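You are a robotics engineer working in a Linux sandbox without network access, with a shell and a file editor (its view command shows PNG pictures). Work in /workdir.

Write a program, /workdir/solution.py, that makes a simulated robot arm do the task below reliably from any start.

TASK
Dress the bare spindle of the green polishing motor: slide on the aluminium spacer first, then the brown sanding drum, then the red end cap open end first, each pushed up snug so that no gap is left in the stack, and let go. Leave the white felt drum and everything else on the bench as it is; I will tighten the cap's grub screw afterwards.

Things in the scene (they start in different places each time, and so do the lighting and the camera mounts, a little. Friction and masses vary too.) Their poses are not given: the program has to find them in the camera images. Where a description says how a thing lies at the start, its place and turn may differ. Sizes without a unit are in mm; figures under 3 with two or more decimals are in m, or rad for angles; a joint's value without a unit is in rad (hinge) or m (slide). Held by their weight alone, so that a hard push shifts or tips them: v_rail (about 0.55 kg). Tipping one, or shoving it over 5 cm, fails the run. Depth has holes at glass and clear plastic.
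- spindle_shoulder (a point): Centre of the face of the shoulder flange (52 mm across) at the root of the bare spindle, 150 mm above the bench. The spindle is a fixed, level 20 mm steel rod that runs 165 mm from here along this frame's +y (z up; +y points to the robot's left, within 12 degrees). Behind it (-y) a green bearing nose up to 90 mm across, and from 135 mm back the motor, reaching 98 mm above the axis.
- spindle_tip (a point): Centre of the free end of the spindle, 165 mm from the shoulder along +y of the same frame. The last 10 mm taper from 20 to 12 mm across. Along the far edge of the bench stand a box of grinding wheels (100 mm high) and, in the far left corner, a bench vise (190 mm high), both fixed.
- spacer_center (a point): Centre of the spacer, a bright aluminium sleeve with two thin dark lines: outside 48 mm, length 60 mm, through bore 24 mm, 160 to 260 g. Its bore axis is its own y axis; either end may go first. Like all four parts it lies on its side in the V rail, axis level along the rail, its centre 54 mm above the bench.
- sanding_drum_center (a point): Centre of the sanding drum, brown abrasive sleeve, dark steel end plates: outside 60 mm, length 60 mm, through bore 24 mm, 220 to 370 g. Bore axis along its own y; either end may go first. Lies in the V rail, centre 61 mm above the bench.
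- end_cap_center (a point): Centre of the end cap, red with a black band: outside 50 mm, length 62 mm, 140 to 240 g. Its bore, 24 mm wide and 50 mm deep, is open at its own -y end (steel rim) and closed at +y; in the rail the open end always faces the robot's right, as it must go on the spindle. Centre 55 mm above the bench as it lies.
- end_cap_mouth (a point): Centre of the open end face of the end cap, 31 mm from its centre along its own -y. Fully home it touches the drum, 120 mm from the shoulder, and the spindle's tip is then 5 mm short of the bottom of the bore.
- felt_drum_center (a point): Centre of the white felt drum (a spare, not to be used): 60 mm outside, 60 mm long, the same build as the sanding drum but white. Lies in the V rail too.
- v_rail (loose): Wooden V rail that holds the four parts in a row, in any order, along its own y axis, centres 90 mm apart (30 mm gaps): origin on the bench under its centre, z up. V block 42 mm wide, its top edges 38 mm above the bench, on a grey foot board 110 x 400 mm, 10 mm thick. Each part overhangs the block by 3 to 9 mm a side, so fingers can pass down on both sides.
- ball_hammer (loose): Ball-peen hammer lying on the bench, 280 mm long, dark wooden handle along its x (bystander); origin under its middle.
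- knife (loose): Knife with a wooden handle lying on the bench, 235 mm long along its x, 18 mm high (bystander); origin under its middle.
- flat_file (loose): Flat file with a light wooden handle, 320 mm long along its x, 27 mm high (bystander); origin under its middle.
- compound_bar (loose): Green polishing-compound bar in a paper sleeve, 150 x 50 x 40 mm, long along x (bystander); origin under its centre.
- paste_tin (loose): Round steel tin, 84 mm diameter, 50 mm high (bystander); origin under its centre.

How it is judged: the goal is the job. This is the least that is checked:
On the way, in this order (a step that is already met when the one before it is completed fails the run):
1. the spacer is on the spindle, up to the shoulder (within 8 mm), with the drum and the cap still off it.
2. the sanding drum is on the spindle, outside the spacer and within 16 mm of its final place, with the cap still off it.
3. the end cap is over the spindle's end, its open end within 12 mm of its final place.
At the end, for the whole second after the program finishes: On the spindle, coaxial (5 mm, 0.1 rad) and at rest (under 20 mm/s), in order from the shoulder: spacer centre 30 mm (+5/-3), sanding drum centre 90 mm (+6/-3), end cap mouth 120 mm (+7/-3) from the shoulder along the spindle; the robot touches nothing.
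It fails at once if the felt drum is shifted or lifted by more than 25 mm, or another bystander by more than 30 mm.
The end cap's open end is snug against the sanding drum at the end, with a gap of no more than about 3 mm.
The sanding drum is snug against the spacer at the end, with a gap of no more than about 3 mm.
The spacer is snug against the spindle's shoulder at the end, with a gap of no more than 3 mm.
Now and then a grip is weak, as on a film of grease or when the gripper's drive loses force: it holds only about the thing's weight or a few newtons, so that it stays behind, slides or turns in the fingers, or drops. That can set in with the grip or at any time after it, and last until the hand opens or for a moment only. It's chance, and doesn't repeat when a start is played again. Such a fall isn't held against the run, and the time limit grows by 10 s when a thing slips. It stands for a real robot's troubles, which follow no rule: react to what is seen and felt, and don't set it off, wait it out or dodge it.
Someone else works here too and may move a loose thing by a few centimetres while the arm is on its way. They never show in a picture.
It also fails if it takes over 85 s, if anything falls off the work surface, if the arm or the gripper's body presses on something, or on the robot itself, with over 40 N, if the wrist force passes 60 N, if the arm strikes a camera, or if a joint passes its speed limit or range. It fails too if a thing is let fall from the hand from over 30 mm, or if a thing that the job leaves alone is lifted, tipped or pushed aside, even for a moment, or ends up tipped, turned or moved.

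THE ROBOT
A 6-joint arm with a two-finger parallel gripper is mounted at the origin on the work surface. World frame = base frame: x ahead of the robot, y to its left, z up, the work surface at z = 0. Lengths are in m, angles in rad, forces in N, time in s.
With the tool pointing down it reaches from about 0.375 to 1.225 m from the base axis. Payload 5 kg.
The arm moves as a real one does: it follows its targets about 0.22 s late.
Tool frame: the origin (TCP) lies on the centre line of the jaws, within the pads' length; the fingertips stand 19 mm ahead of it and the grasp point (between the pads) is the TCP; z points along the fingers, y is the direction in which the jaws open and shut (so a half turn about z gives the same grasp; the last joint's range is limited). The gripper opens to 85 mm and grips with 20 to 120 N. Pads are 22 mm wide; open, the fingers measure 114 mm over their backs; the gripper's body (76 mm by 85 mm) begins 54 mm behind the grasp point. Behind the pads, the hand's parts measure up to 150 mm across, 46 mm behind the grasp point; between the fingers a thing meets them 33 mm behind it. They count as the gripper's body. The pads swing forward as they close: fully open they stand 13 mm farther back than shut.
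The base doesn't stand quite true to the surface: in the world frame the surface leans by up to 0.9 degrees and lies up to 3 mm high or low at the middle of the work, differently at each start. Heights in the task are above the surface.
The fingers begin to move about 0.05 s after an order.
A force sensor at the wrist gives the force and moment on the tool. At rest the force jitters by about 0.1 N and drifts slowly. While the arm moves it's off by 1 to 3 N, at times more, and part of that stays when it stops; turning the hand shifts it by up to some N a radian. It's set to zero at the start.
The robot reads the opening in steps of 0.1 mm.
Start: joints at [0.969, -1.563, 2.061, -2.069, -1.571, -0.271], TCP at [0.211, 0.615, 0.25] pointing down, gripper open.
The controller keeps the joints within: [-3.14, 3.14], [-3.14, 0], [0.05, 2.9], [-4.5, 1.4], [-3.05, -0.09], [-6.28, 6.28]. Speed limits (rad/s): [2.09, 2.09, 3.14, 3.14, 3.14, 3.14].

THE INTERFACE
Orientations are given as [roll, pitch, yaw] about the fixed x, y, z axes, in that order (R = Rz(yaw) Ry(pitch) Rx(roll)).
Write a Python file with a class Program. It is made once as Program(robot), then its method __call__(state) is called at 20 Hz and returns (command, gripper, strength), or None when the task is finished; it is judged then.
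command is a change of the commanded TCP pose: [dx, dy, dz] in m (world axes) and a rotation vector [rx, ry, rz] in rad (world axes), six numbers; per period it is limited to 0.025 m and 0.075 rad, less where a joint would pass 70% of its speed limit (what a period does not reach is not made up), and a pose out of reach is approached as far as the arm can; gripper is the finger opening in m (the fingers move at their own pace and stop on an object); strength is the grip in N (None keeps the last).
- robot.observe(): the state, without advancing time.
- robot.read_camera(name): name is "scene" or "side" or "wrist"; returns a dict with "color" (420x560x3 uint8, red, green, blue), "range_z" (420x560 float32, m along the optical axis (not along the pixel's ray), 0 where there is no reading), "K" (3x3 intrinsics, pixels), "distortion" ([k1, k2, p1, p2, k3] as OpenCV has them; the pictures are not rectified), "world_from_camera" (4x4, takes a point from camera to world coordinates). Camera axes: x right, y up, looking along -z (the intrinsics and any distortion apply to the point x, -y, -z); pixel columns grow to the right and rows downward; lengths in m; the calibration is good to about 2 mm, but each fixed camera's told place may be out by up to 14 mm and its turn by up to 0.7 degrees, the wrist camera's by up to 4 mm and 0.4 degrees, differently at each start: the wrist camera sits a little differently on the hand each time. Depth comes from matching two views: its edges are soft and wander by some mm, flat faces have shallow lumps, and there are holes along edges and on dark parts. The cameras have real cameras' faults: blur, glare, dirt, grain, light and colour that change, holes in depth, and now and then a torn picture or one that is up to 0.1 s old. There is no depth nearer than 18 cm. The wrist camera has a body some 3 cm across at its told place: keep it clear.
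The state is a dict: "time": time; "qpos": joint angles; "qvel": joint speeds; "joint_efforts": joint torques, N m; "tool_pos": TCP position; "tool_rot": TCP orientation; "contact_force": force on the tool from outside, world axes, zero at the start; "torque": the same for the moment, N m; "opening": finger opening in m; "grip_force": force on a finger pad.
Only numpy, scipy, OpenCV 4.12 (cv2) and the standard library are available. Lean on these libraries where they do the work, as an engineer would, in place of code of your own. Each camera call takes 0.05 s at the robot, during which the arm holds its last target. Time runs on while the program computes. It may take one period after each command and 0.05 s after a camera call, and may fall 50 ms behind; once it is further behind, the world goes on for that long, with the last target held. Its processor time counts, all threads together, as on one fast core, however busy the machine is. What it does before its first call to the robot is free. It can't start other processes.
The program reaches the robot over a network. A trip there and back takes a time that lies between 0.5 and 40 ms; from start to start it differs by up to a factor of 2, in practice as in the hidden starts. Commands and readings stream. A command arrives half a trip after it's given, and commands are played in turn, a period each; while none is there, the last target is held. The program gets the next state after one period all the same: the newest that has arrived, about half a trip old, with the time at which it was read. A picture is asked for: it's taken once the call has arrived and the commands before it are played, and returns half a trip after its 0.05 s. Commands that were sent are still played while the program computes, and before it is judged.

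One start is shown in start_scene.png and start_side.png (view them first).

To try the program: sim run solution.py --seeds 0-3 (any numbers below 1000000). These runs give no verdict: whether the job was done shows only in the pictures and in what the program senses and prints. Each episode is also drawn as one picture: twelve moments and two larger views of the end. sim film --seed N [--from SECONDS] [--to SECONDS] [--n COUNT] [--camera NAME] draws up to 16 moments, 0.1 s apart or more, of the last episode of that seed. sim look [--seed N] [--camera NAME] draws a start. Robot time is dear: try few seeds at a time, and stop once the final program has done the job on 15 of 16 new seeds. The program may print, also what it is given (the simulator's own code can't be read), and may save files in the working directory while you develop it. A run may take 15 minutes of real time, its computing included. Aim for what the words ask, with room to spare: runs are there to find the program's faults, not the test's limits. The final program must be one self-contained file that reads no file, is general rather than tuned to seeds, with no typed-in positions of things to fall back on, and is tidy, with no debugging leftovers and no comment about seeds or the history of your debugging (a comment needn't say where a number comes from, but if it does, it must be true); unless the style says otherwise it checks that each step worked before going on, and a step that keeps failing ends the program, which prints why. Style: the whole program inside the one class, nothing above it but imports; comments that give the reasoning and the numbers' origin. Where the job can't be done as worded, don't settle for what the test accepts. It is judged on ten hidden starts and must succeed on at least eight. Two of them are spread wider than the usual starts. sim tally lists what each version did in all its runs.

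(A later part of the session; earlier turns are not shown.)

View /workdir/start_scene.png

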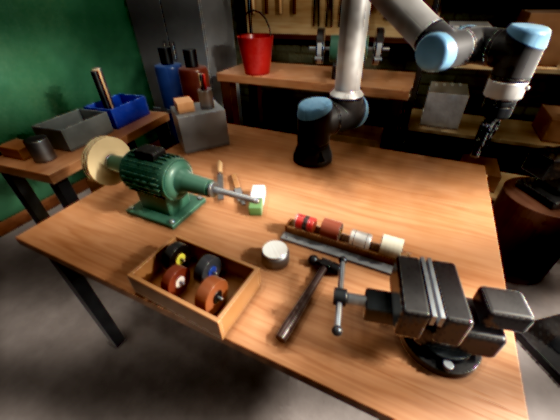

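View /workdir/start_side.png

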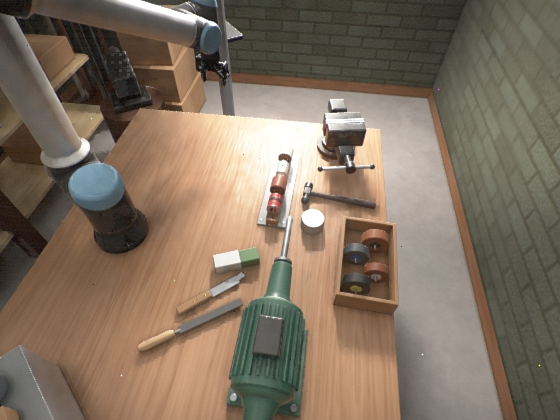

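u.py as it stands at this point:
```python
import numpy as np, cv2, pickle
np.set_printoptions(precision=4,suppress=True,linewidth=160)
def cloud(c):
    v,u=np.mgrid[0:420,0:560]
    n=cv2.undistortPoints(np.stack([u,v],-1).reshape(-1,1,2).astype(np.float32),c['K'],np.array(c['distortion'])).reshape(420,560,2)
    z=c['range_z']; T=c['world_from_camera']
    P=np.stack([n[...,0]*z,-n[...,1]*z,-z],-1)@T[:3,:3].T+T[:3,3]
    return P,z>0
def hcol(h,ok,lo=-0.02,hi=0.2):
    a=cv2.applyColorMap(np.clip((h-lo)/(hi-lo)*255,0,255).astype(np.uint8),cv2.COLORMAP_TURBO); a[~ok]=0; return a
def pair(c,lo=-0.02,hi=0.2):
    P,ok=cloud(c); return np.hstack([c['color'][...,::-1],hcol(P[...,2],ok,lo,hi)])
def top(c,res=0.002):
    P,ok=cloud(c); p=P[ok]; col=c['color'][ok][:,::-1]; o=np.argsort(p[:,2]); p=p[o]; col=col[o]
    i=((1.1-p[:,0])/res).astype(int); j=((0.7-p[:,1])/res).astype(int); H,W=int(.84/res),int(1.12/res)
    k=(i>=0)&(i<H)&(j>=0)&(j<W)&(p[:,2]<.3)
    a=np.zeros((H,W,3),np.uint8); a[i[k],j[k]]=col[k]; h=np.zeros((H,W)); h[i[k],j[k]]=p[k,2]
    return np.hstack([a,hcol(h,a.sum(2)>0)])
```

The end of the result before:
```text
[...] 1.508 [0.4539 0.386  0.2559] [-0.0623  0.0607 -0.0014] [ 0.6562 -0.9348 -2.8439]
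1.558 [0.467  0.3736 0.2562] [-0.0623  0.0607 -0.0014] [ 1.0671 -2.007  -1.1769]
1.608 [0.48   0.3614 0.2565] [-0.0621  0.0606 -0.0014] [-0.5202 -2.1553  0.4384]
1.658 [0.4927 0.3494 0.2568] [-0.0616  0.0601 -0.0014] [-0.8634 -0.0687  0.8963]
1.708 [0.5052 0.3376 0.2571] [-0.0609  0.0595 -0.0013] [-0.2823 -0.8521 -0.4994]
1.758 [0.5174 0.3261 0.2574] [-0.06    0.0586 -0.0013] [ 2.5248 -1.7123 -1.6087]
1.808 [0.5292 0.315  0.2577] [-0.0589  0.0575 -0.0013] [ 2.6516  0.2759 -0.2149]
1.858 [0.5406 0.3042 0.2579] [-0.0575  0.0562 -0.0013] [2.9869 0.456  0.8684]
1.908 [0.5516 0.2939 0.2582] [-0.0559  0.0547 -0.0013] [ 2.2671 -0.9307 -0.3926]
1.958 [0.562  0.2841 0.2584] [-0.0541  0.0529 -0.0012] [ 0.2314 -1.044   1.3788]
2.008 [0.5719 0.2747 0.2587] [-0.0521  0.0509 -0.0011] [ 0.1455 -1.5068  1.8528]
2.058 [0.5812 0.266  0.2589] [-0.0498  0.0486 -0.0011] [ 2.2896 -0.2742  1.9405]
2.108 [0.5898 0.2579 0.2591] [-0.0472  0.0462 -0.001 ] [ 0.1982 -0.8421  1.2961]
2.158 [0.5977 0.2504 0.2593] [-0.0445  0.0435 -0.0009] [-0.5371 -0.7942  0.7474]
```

```bash
cd /workdir; cat > a2.py <<'E'
from u import *
import glob
def plane(P,ok):
    p=P[ok][::23]; p=p[(abs(p[:,2])<.04)]
    A=np.c_[p[:,0]-.6,p[:,1]-.1,np.ones(len(p))]; g=np.random.default_rng(0)
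    i=g.integers(len(p),size=(150,3)); W=(np.linalg.pinv(A[i])@p[i,2][...,None])[...,0]
    w=W[np.argmax((abs(A@W.T-p[:,2:])<.0015).sum(0))]
    for t in (.003,.003,.003):
        k=abs(A@w-p[:,2])<t; w=np.linalg.lstsq(A[k],p[k,2],rcond=None)[0]
    return w
rows=[]
for k,f in enumerate(sorted(glob.glob('d/p1*'))):
  o,l=pickle.load(open(f,'rb')); r=[]
  for i in (1,3,5,6):
    P,ok=cloud(o[i]); w=plane(P,ok); print(k,i,w*1e3)
    r.append(hcol(P[...,2]-(w[0]*(P[...,0]-.6)+w[1]*(P[...,1]-.1)+w[2]),ok,-.005,.005))
  rows.append(np.hstack(r))
cv2.imwrite('m.png',np.vstack(rows[::3]))
E
python3 a2.py
```

View /workdir/m.png

```text
0 1 [10.62    3.023   1.6037]
0 3 [10.825   2.5857  1.3691]
0 5 [20.2375  6.4877  1.1044]
0 6 [20.0923  7.0111  0.601 ]
1 1 [ 4.655  11.4732  0.6011]
1 3 [ 4.7993 10.7316  0.7272]
1 5 [ 1.6885 10.3086  0.8327]
1 6 [ 1.5643 11.07    0.6494]
2 1 [-15.0931  -1.708   -0.6126]
2 3 [-14.956  -1.994  -0.825]
2 5 [-8.5324  1.3652 -0.7747]
2 6 [-8.8953  1.879  -1.3263]
3 1 [-11.4188  -4.023   -2.1608]
3 3 [-11.1689  -4.4596  -2.6073]
3 5 [-4.8681 -0.234  -2.4267]
3 6 [-5.4009  0.2207 -3.0316]
```

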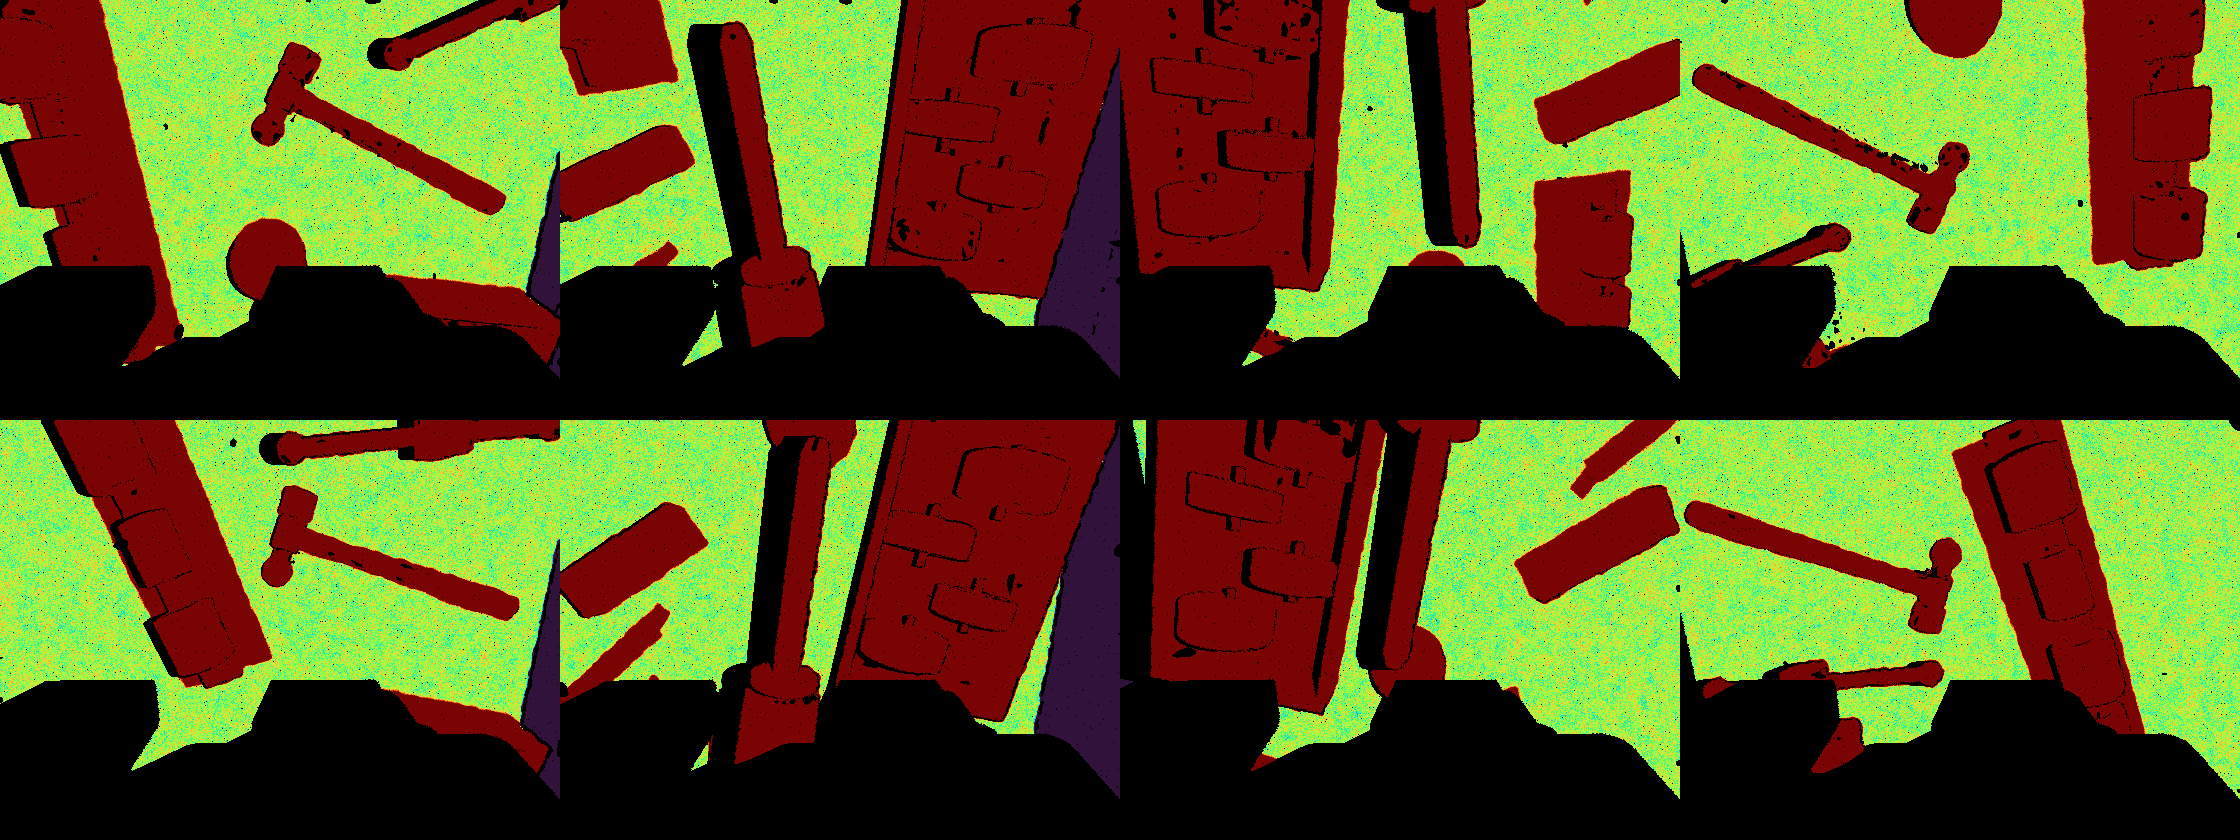

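```bash
cd /workdir; cat > solution.py <<'E'
from types import SimpleNamespace

import cv2
import numpy as np
from scipy.optimize import least_squares
from scipy.spatial.transform import Rotation


class Program:
    PERIOD = 0.05
    UP = np.array([0.0, 0.0, 1.0])
    PARTS = {"spacer": (0.024, 0.060), "drum": (0.030, 0.060), "cap": (0.025, 0.062), "felt": (0.030, 0.060)}
    ORDER = ("spacer", "drum", "cap")
    SPINDLE_LENGTH = 0.165
    SPINDLE_RADIUS = 0.010
    SPINDLE_HEIGHT = 0.150
    OPEN = 0.085
    GRIP = 60.0

    class Failure(Exception):
        pass

    def __init__(self, robot):
        cv2.setNumThreads(1)
        self.robot = robot
        self.rng = np.random.default_rng(0)
        self.rays = {}
        self.bench_rot, self.bench_origin = Rotation.identity(), np.zeros(3)
        self.camera_fix = np.eye(4)
        self.opening = self.OPEN
        self.target = None
        self.steps = self.job()

    def __call__(self, state):
        self.state = state
        if self.target is None:
            self.target = self.world_pose()
        try:
            return next(self.steps, None)
        except self.Failure as why:
            print(f"Stopped at {state['time']:.1f} s: {why}")
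            return None

    def say(self, text):
        print(f"{self.state['time']:5.1f} s  {text}")

    # ---------------------------------------------------------------- motion
    def world_pose(self):
        return np.array(self.state["tool_pos"]), Rotation.from_euler("xyz", self.state["tool_rot"])

    def to_bench(self, pose):
        return self.bench_rot.inv().apply(pose[0] - self.bench_origin), self.bench_rot.inv() * pose[1]

    def actual(self):
        return self.to_bench(self.world_pose())

    def commanded(self):
        return self.to_bench(self.target)

    def force(self):
        return self.bench_rot.inv().apply(np.array(self.state["contact_force"]))

    @staticmethod
    def unit(vector):
        return vector / np.linalg.norm(vector)

    @staticmethod
    def down(heading):
        return Rotation.from_euler("xyz", [np.pi, 0.0, np.arctan2(heading[1], heading[0])])

    def command(self, pos, rot):
        pos, rot = self.bench_rot.apply(pos) + self.bench_origin, self.bench_rot * rot
        change = np.r_[pos - self.target[0], (rot * self.target[1].inv()).as_rotvec()]
        self.target = pos, rot
        return change, self.opening, self.GRIP

    def wait(self, seconds):
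        for _ in range(round(seconds / self.PERIOD)):
            yield np.zeros(6), self.opening, self.GRIP

    def move(self, pos, rot=None, speed=0.4, stop=None):
        start, start_rot = self.commanded()
        turn = np.zeros(3) if rot is None else (rot * start_rot.inv()).as_rotvec()
        distance = np.linalg.norm(pos - start)
        cruise = max(distance / speed, np.linalg.norm(turn) / 1.3, self.PERIOD)
        ramp = np.ones(1 + min(round(cruise / self.PERIOD), 5))
        profile = np.convolve(np.ones(int(np.ceil(cruise / self.PERIOD))), ramp)
        for share in np.cumsum(profile) / profile.sum():
            yield self.command(start + share * (pos - start), Rotation.from_rotvec(share * turn) * start_rot)
            if stop and stop():
                return False
        return True

    def settle(self):
        yield from self.wait(0.25)
        for _ in range(20):
            if np.abs(self.state["qvel"]).max() < 0.006:
                break
            yield from self.wait(self.PERIOD)

    def go(self, pos, rot=None, speed=0.4):
        yield from self.move(pos, rot, speed)
        yield from self.settle()

    def tare(self):
        readings = []
        for _ in range(3):
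            yield from self.wait(self.PERIOD)
            readings.append(self.force())
        return np.mean(readings, axis=0)

    def fingers(self, opening):
        self.opening = opening
        yield from self.wait(0.2)
        for _ in range(30):
            before = self.state["opening"]
            yield from self.wait(0.1)
            if abs(self.state["opening"] - before) < 0.00025:
                break

    # ---------------------------------------------------------------- seeing
    def look(self, name):
        return self.view_of(self.robot.read_camera(name), name)

    def view_of(self, shot, name):
        depth = shot["range_z"]
        if name not in self.rays:
            pixels = np.mgrid[:depth.shape[0], :depth.shape[1]][::-1].reshape(2, -1).T.astype(np.float32)
            flat = cv2.undistortPoints(pixels[:, None], shot["K"], np.array(shot["distortion"]))[:, 0]
            self.rays[name] = np.c_[flat[:, 0], -flat[:, 1], -np.ones(len(flat))].astype(np.float32)
        bench_from_world = np.eye(4)
        bench_from_world[:3, :3] = self.bench_rot.inv().as_matrix()
        bench_from_world[:3, 3] = -self.bench_rot.inv().apply(self.bench_origin)
        pose = bench_from_world @ shot["world_from_camera"]
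        if name == "wrist":
            pose = pose @ self.camera_fix
        points = (self.rays[name] * depth.reshape(-1, 1)) @ pose[:3, :3].T + pose[:3, 3]
        points = points.reshape(*depth.shape, 3)
        points[depth <= 0] = np.nan
        view = SimpleNamespace(shot=shot, pose=pose, points=points, colour=shot["color"])
        return view

    def fit_bench(self, view):
        points = view.points[::5, ::5].reshape(-1, 3)
        points = points[(np.abs(points[:, 2]) < 0.05) & (points[:, 0] > 0.0)]
        if len(points) < 300:
            raise self.Failure("the bench is not in the picture")
        terms = np.c_[points[:, :2], np.ones(len(points))]
        triples = self.rng.integers(len(points), size=(80, 3))
        planes = (np.linalg.pinv(terms[triples]) @ points[triples, 2:])[..., 0]
        plane = planes[np.argmax((np.abs(terms @ planes.T - points[:, 2:]) < 0.002).sum(axis=0))]
        for _ in range(3):
            near = np.abs(terms @ plane - points[:, 2]) < 0.003
            plane = np.linalg.lstsq(terms[near], points[near, 2], rcond=None)[0]
        return points[near].mean(axis=0), self.unit(np.array([-plane[0], -plane[1], 1.0]))

    def levelled(self, view):
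        point, normal = self.fit_bench(view)
        view.points[..., 2] = (view.points - point) @ normal
        return view

    CELL = 0.006
    GRID_CORNER = np.array([0.15, -0.9])
    GRID_SHAPE = (180, 300)

    def grid(self, points):
        cells = np.floor((points[:, :2] - self.GRID_CORNER) / self.CELL).astype(int)
        cells = cells[((cells >= 0) & (cells < self.GRID_SHAPE)).all(axis=1)]
        counts = np.zeros(self.GRID_SHAPE, np.float32)
        np.add.at(counts, tuple(cells.T), 1)
        return counts

    def cell_centres(self, cells):
        return self.GRID_CORNER + (np.asarray(cells) + 0.5) * self.CELL

    def rough_spindle(self, views):
        points = np.vstack([v.points.reshape(-1, 3) for v in views])
        red, green, blue = np.vstack([v.colour.reshape(-1, 3) for v in views]).astype(np.float32).T
        high = (points[:, 2] > 0.135) & (points[:, 2] < 0.26)
        solid = cv2.morphologyEx((self.grid(points[high]) > 0).astype(np.uint8), cv2.MORPH_CLOSE, np.ones((3, 3)))
        _, labels = cv2.connectedComponents(solid)
        votes = np.bincount(labels.ravel(), self.grid(points[high & (green > 1.15 * red) & (green > blue)]).ravel())
        if votes[1:].max(initial=0) < 100:
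            return None
        motor = self.cell_centres(np.argwhere(labels == 1 + np.argmax(votes[1:])))
        end = motor[:, 1].max()
        tip = np.array([np.median(motor[motor[:, 1] > end - 0.03, 0]), end - 0.005])
        body = motor[(motor[:, 1] < end - 0.2) & (motor[:, 1] > end - 0.5)].mean(axis=0)
        return SimpleNamespace(tip=np.r_[tip, self.SPINDLE_HEIGHT], axis=self.unit(np.r_[tip - body, 0.0]))

    def rough_rail(self, views):
        points = np.vstack([v.points.reshape(-1, 3) for v in views])
        raised = (self.grid(points[(points[:, 2] > 0.06) & (points[:, 2] < 0.13)]) > 0).astype(np.float32)
        tops = (self.grid(points[(points[:, 2] > 0.06) & (points[:, 2] < 0.1)]) > 0).astype(np.float32)
        x, y = np.mgrid[-36:37, -36:37] * self.CELL
        best = (0.0, None, None)
        for yaw in np.radians(np.arange(-60, 61, 5)):
            axis = np.array([-np.sin(yaw), np.cos(yaw), 0.0])
            along, across = np.abs(x * axis[0] + y * axis[1]), np.abs(x * axis[1] - y * axis[0])
            row = ((along < 0.165) & (across < 0.024)).astype(np.float32)
            rim = ((along < 0.2) & (across > 0.05) & (across < 0.08)).astype(np.float32)
            score = cv2.filter2D(tops, -1, row / row.sum()) - 2 * cv2.filter2D(raised, -1, rim / rim.sum())
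            if score.max() > best[0]:
                best = score.max(), np.unravel_index(score.argmax(), score.shape), axis
        if best[0] < 0.3:
            return None
        return SimpleNamespace(centre=np.r_[self.cell_centres(best[1]), 0.06], axis=best[2], score=best[0])

    def fit_cylinder(self, points, centre, axis, radius, free_radius=False):
        points = points[::max(1, len(points) // 600)]
        side = self.unit(np.cross(axis, self.UP))
        top = np.cross(side, axis)

        def model(x):
            return centre + x[0] * side + x[1] * top, self.unit(axis + x[2] * side + x[3] * top), radius + x[4:].sum()

        def misfit(x):
            c, a, r = model(x)
            return self.split(points, c, a)[1] - r

        fit = least_squares(misfit, np.zeros(4 + free_radius), loss="soft_l1", f_scale=0.0007, x_scale="jac",
                            ftol=1e-4, max_nfev=15)
        return *model(fit.x), np.median(np.abs(fit.fun))

    @staticmethod
    def split(points, centre, axis):
        offsets = points - centre
        along = offsets @ axis
        return along, np.sqrt(np.maximum(np.einsum("...i,...i", offsets, offsets) - along ** 2, 0.0))

    def measure_spindle(self, view, guess):
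        points = view.points.reshape(-1, 3)
        points = points[np.abs(points[:, 2] - self.SPINDLE_HEIGHT) < 0.03]
        tip, axis = guess.tip, guess.axis
        for reach in (0.045, 0.014):
            along, radial = self.split(points, tip, axis)
            near = points[(radial < reach) & (along > -0.2) & (along < 0.05)]
            if len(near) < 500:
                return None
            end = np.percentile(near @ axis, 99.7)
            rod = near[(near @ axis < end - 0.012) & (near @ axis > end - 0.15)]
            centre = np.median(rod, axis=0) - 0.008 * self.UP
            axis = self.unit(np.array([np.polyfit(rod[:, 1], rod[:, 0], 1)[0], 1.0, 0.0]))
            centre, axis, _, misfit = self.fit_cylinder(rod, centre, axis, self.SPINDLE_RADIUS)
            tip = centre + axis * (np.percentile((near - centre) @ axis, 99.7))
        if misfit > 0.001 or np.ptp(rod @ axis) < 0.12:
            return None
        return SimpleNamespace(tip=tip, axis=axis, misfit=misfit)

    def find_parts(self, view):
        height = np.nan_to_num(view.points[..., 2]).astype(np.float32)
        smooth = cv2.medianBlur(height, 5)
        raised = (height > 0.02) & (height < 0.14)
        points, colours = view.points[raised], view.colour[raised]
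        found, tried = [], []
        for level in np.arange(0.100, 0.025, -0.006):
            mask = cv2.morphologyEx((smooth > level).astype(np.uint8), cv2.MORPH_CLOSE, np.ones((5, 5), np.uint8))
            count, labels, stats, _ = cv2.connectedComponentsWithStats(mask)
            for label in range(1, count):
                left, top, wide, tall, area = stats[label]
                if area < 250:
                    continue
                box = np.s_[top:top + tall, left:left + wide]
                crown = view.points[box][(labels[box] == label) & (height[box] > level)]
                if len(crown) < 200 or not 0.011 < np.percentile(crown[:, 2], 95) - level < 0.02:
                    continue
                middle = crown.mean(axis=0)
                if np.ptp(crown[:, :2], axis=0).max() > 0.1 or any(np.linalg.norm(middle - t) < 0.02 for t in tried):
                    continue
                tried.append(middle)
                near = np.linalg.norm(points[:, :2] - middle[:2], axis=1) < 0.06
                part = self.lying_part(crown, points[near], colours[near])
                if part:
                    found.append(part)
        return found

    def lying_part(self, crown, points, colours):
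        middle = crown.mean(axis=0)
        crown = crown[np.linalg.norm(crown[:, :2] - middle[:2], axis=1) < 0.022]
        if len(crown) < 100:
            return None
        x, y, z = (crown - middle).T
        q = np.linalg.lstsq(np.c_[x * x, x * y, y * y, x, y, np.ones(len(x))], z, rcond=None)[0]
        bends, directions = np.linalg.eigh([[2 * q[0], q[1]], [q[1], 2 * q[2]]])
        if bends[0] > -20:
            return None
        flat = directions[:, 1] * np.copysign(1.0, directions[1, 1])
        axis = self.unit(np.r_[flat, flat @ q[3:5]])
        centre, axis, radius, misfit = self.fit_cylinder(crown, middle - 0.024 * self.UP, axis, 0.027, True)
        for _ in range(2):
            along, radial = self.split(points, centre, axis)
            upper = points[:, 2] - centre[2] - along * axis[2] > 0.45 * radius
            skin = upper & (np.abs(radial - radius) < 0.002) & (np.abs(along) < 0.045)
            if skin.sum() < 150:
                return None
            ends = np.percentile(along[skin], [1, 99])
            inner = skin & (np.abs(along - ends.mean()) < 0.025)
            centre, axis, radius, misfit = self.fit_cylinder(points[inner], centre + ends.mean() * axis, axis, radius, True)
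        red, green, blue = colours[inner].astype(float).T
        redness = np.median((red - green) / (red + green + 1))
        if not (0.021 < radius < 0.034 and 0.052 < np.ptp(ends) < 0.07 and misfit < 0.0012):
            return None
        name = (("spacer", "cap"), ("felt", "drum"))[int(radius > 0.0277)][int(redness > 0.16)]
        free = radius
        centre, axis, radius, misfit = self.fit_cylinder(points[inner], centre, axis, self.PARTS[name][0])
        return SimpleNamespace(name=name, centre=centre, axis=axis, misfit=misfit, redness=redness, free=free, length=np.ptp(ends))

    # ---------------------------------------------------------------- the job
    def spindle_view_pose(self, sign):
        s = self.spindle
        return s.tip - (0.085 + sign * 0.03) * s.axis + 0.15 * self.UP, self.down(sign * s.axis)

    def calibrate(self):
        views = []
        for sign in (-1, 1):
            pos, rot = self.spindle_view_pose(sign)
            now = self.commanded()[0]
            yield from self.move((now + pos) / 2, self.down(np.cross(self.spindle.axis, self.UP)))
            yield from self.go(pos, rot)
            views.append(self.look("wrist"))
        normals = [self.fit_bench(v)[1] for v in views]
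        normal = self.unit(sum(normals))
        tilt = views[1].pose[:3, :3].T @ np.cross(normals[1], normal)
        self.camera_fix[:3, :3] = Rotation.from_rotvec(tilt).as_matrix()
        self.bench_rot = Rotation.from_rotvec(np.cross(self.UP, normal))
        views = [self.view_of(v.shot, "wrist") for v in views]
        self.bench_origin = normal * np.mean([self.fit_bench(v)[0][2] for v in views])
        views = [self.view_of(v.shot, "wrist") for v in views]
        rods = [self.measure_spindle(v, self.spindle) for v in views]
        if None in rods:
            raise self.Failure("no spindle")
        shift = (rods[0].tip - rods[1].tip) / 2 * [1, 1, 0]
        self.camera_fix[:3, 3] = (views[1].pose @ np.linalg.inv(self.camera_fix))[:3, :3].T @ shift
        self.spindle = SimpleNamespace(tip=(rods[0].tip + rods[1].tip) / 2,
                                       axis=self.unit((rods[0].axis + rods[1].axis) * [1, 1, 0]))
        self.say(f"calib {tilt} {shift} {rods} {self.spindle}")

    def job(self):
        views = [self.levelled(self.look(n)) for n in ("scene", "side")]
        self.spindle, rail = self.rough_spindle(views), self.rough_rail(views)
        self.say(f"{self.spindle} {rail}")
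        yield from self.move(self.commanded()[0] + 0.08 * self.UP)
        yield from self.go(rail.centre - 0.02 * rail.axis + 0.42 * self.UP, self.down(rail.axis))
        parts = {p.name: p for p in self.find_parts(self.levelled(self.look("wrist")))}
        for p in parts.values():
            self.say(f"{p}")
        yield from self.calibrate()
        s = self.spindle
        for index, name in enumerate(self.ORDER):
            radius, length = self.PARTS[name]
            part = parts[name]
            yield from self.move(np.r_[part.centre[:2], 0.26], self.down(part.axis))
            yield from self.go(np.r_[part.centre[:2], 0.21])
            seen = self.find_parts(self.look("wrist"))
            part = [p for p in seen if p.name == name][0]
            self.say(f"{part}")
            grasp = part.centre + 0.004 * self.UP
            yield from self.move(grasp + 0.07 * self.UP, self.down(part.axis))
            yield from self.go(grasp, speed=0.1)
            self.look("wrist")
            yield from self.fingers(0.0)
            self.say(f"held {self.state['opening']} {self.state['grip_force']} {self.force()}")
            self.look("wrist")
            yield from self.move(np.r_[grasp[:2], 0.154], speed=0.2)
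            entry = s.tip + (length / 2 + 0.012) * s.axis + 0.004 * self.UP
            yield from self.go(entry, self.down(s.axis), speed=0.25)
            self.look("wrist")
            zero = yield from self.tare()
            home = s.tip + (0.06 * index + length / 2 - self.SPINDLE_LENGTH) * s.axis + 0.004 * self.UP
            hit = lambda: np.linalg.norm(self.force() - zero) > 10
            self.say("entry")
            ok = yield from self.move(entry - 0.03 * s.axis, speed=0.02, stop=hit)
            if ok:
                ok = yield from self.move(home + 0.008 * s.axis, speed=0.06, stop=hit)
            if ok:
                ok = yield from self.move(home - 0.008 * s.axis, speed=0.008, stop=hit)
            yield from self.wait(0.5)
            self.say(f"seat {ok} {self.actual()[0] - home} {self.force() - zero}")
            self.look("wrist")
            yield from self.fingers(self.OPEN)
            yield from self.move(self.commanded()[0] + 0.1 * self.UP)
            yield from self.go(*self.spindle_view_pose(1))
            self.look("wrist")
E
cat > dev_tail.py <<'E'


import pickle, time
np.set_printoptions(precision=4, suppress=True, linewidth=200)
Base = Program
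class Spy:
    def __init__(s, r): s.r = r; s.shots = []; s.p=None
    def observe(s): return s.r.observe()
    def read_camera(s, n):
        c = s.r.read_camera(n); s.shots.append((n, s.p.state, c)); return c
class Program(Base):
    def __init__(s, robot):
        s.spy = Spy(robot); s.spy.p = s; s.log = []
        Base.__init__(s, s.spy)
    def __call__(s, st):
        try:
            out = s.hook(st, Base.__call__(s, st))
        except Exception:
            import traceback; print(traceback.format_exc()); out = None
        s.log.append((st, s.target[0].copy(), s.opening))
        if out is None:
            f = 'd/r_%d.pkl' % (time.time() * 1000 % 1e9); print(f)
            pickle.dump(dict(shots=s.spy.shots, log=s.log, fix=s.camera_fix, br=s.bench_rot.as_rotvec(), bo=s.bench_origin, sp=getattr(s,'spindle',None), extra=getattr(s,'extra',None)), open(f, 'wb'))
        return out
    def hook(s, st, out): return out
E
cat > a3.py <<'E'
from u import *
import glob,time
from solution import Program
for k,f in enumerate(sorted(glob.glob('d/p1*'))):
  o,l=pickle.load(open(f,'rb')); p=Program(None); t=time.time()
  vs=[p.levelled(p.view_of(o[0][n],n)) for n in ('scene','side')]
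  sp=p.rough_spindle(vs); print(sp,p.rough_rail(vs),time.time()-t)
  for i in (3,5): print('  ',p.measure_spindle(p.levelled(p.view_of(o[i],'wrist')),sp))
  for i in (1,2,3,5,6,7):
    t=time.time(); ps=p.find_parts(p.levelled(p.view_of(o[i],'wrist'))); print(i,round(time.time()-t,3))
    for q in ps: print('    ',q.name,q.centre,q.axis,np.array([q.misfit,q.redness,q.free,q.length]))
E
OMP_NUM_THREADS=1 python3 a3.py
```

```text
namespace(tip=array([0.624, 0.028, 0.15 ]), axis=array([-0.1278,  0.9918,  0.    ])) namespace(centre=array([0.441, 0.201, 0.06 ]), axis=array([-0.0872,  0.9962,  0.    ]), score=np.float32(0.769024)) 0.604433536529541
   namespace(tip=array([0.6192, 0.0238, 0.1496]), axis=array([-0.1158,  0.9933,  0.0008]), misfit=np.float64(0.0004263607786938557))
   namespace(tip=array([0.6214, 0.0232, 0.1495]), axis=array([-0.115 ,  0.9934, -0.    ]), misfit=np.float64(0.0004661313071391837))
1 0.251
     drum [0.4123 0.3319 0.0602] [-0.1244  0.9922 -0.007 ] [0.0006 0.2483 0.0296 0.0546]
     felt [0.4244 0.2392 0.0603] [-0.1369  0.9906  0.005 ] [0.0005 0.0214 0.0294 0.0545]
2 0.173
3 0.304
5 0.402
     spacer [0.4528 0.0619 0.0532] [-0.1274  0.9918 -0.0015] [0.0005 0.01   0.0228 0.0571]
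6 0.293
     felt [0.4274 0.2388 0.0602] [-0.1236  0.9923 -0.0005] [0.0005 0.0212 0.0302 0.0539]
     drum [0.4148 0.3317 0.06  ] [-0.1434  0.9896 -0.0087] [0.0005 0.255  0.0296 0.0546]
7 0.315
namespace(tip=array([0.645, 0.01 , 0.15 ]), axis=array([0.0693, 0.9976, 0.    ])) namespace(centre=array([0.507, 0.333, 0.06 ]), axis=array([-0.5  ,  0.866,  0.   ]), score=np.float32(0.78911567)) 0.6001968383789062
   namespace(tip=array([ 0.6382, -0.0022,  0.1494]), axis=array([ 0.0787,  0.9969, -0.001 ]), misfit=np.float64(0.00039769004577643735))
   namespace(tip=array([0.6376, 0.0029, 0.1493]), axis=array([ 0.0796,  0.9968, -0.0001]), misfit=np.float64(0.00042209199328301344))
1 0.283
     cap [0.5243 0.2796 0.0542] [-0.4524  0.8918 -0.0009] [0.0005 0.331  0.0248 0.0591]
     spacer [0.5643 0.2024 0.0531] [-0.4495  0.8933 -0.0057] [0.0005 0.0079 0.0239 0.0558]
2 0.234
     cap [0.5242 0.2795 0.0544] [-0.4535  0.8913  0.0026] [0.0005 0.3433 0.0245 0.0591]
     spacer [0.5641 0.2024 0.0531] [-0.4578  0.889  -0.0074] [0.0004 0.0071 0.0241 0.0564]
3 0.294
5 0.222
6 0.337
     drum [0.4812 0.368  0.0602] [-0.4683  0.8835 -0.0078] [0.0004 0.2048 0.0294 0.0554]
     spacer [0.5643 0.2068 0.0531] [-0.4629  0.8864  0.0004] [0.0005 0.0074 0.0229 0.056 ]
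     cap [0.524  0.2842 0.0543] [-0.4577  0.8891 -0.0068] [0.0005 0.3286 0.0243 0.0583]
7 0.281
     drum [0.4815 0.3672 0.0603] [-0.4454  0.8953  0.0079] [0.0004 0.1992 0.0301 0.0529]
     spacer [0.564  0.207  0.0531] [-0.4531  0.8914 -0.0031] [0.0004 0.0068 0.0232 0.0569]
     cap [0.5241 0.2845 0.0544] [-0.4542  0.8909 -0.0026] [0.0004 0.3058 0.0244 0.0582]
namespace(tip=array([0.597, 0.058, 0.15 ]), axis=array([-0.1722,  0.9851,  0.    ])) namespace(centre=array([0.573, 0.297, 0.06 ]), axis=array([-0.,  1.,  0.]), score=np.float32(0.84935063)) 0.4842829704284668
   namespace(tip=array([0.5906, 0.0376, 0.1503]), axis=array([-0.1698,  0.9855,  0.0001]), misfit=np.float64(0.0004511206085782314))
   namespace(tip=array([0.5963, 0.0525, 0.1502]), axis=array([-0.1704,  0.9854, -0.0006]), misfit=np.float64(0.0004221503596915314))
1 0.239
     drum [0.5661 0.3476 0.0607] [-0.0118  0.9999 -0.0047] [0.0005 0.2667 0.0299 0.0548]
     felt [0.567  0.2578 0.0606] [-0.0029  1.     -0.0035] [0.0005 0.0152 0.0297 0.055 ]
     spacer [0.5681 0.1666 0.0534] [-0.0004  1.     -0.007 ] [ 0.0004 -0.0267  0.0241  0.0562]
2 0.257
     felt [0.5674 0.2582 0.0606] [0.0019 1.     0.004 ] [0.0004 0.0183 0.0299 0.0553]
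     spacer [0.5679 0.1666 0.0535] [-0.0118  0.9999  0.0066] [ 0.0004 -0.0299  0.0238  0.0571]
3 0.291
5 0.323
     felt [0.7723 0.1762 0.0207] [-0.9999  0.0054  0.0084] [ 0.0007 -0.0312  0.0323  0.0633]
6 0.244
     felt [0.5751 0.2609 0.0607] [-0.0256  0.9997 -0.0039] [0.0005 0.016  0.0297 0.0546]
     spacer [0.576  0.17   0.0536] [-0.0201  0.9998 -0.0039] [ 0.0005 -0.0215  0.0237  0.0569]
7 0.241
     felt [0.5745 0.2606 0.0607] [-0.0011  1.      0.0007] [0.0004 0.0156 0.0294 0.0551]
namespace(tip=array([0.666, 0.022, 0.15 ]), axis=array([0.1627, 0.9867, 0.    ])) namespace(centre=array([0.501, 0.309, 0.06 ]), axis=array([-0.342 ,  0.9397,  0.    ]), score=np.float32(0.8229885)) 0.5211172103881836
   namespace(tip=array([0.6741, 0.0281, 0.1507]), axis=array([ 0.1702,  0.9854, -0.0005]), misfit=np.float64(0.0004150184568129777))
   namespace(tip=array([0.6764, 0.0271, 0.1507]), axis=array([ 0.1702,  0.9854, -0.0008]), misfit=np.float64(0.000443181586533602))
1 0.248
     drum [0.5534 0.1933 0.061 ] [-0.363   0.9318 -0.0002] [0.0004 0.25   0.0302 0.0546]
     spacer [0.5213 0.2764 0.0538] [-0.3544  0.9351  0.0058] [0.0005 0.0152 0.0242 0.057 ]
2 0.247
     drum [0.5536 0.1932 0.061 ] [-0.3516  0.9362 -0.0001] [0.0005 0.25   0.0302 0.0552]
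     spacer [0.5217 0.2763 0.0537] [-0.3607  0.9327 -0.0021] [0.0004 0.0117 0.0236 0.0571]
3 0.322
5 0.279
6 0.406
     drum [0.5565 0.1917 0.061 ] [-0.3643  0.9313 -0.0004] [0.0005 0.2466 0.0296 0.0556]
     felt [0.4922 0.3587 0.0609] [-0.3606  0.9327  0.0034] [0.0004 0.004  0.0292 0.0548]
     spacer [0.5243 0.2748 0.0538] [-0.3588  0.9333 -0.0113] [0.0005 0.017  0.0231 0.0569]
7 0.301
     drum [0.5555 0.1924 0.061 ] [-0.3526  0.9358 -0.0003] [0.0004 0.2586 0.0298 0.0545]
     spacer [0.5239 0.2748 0.0538] [-0.3531  0.9356 -0.0017] [0.0004 0.0144 0.0233 0.0571]
```

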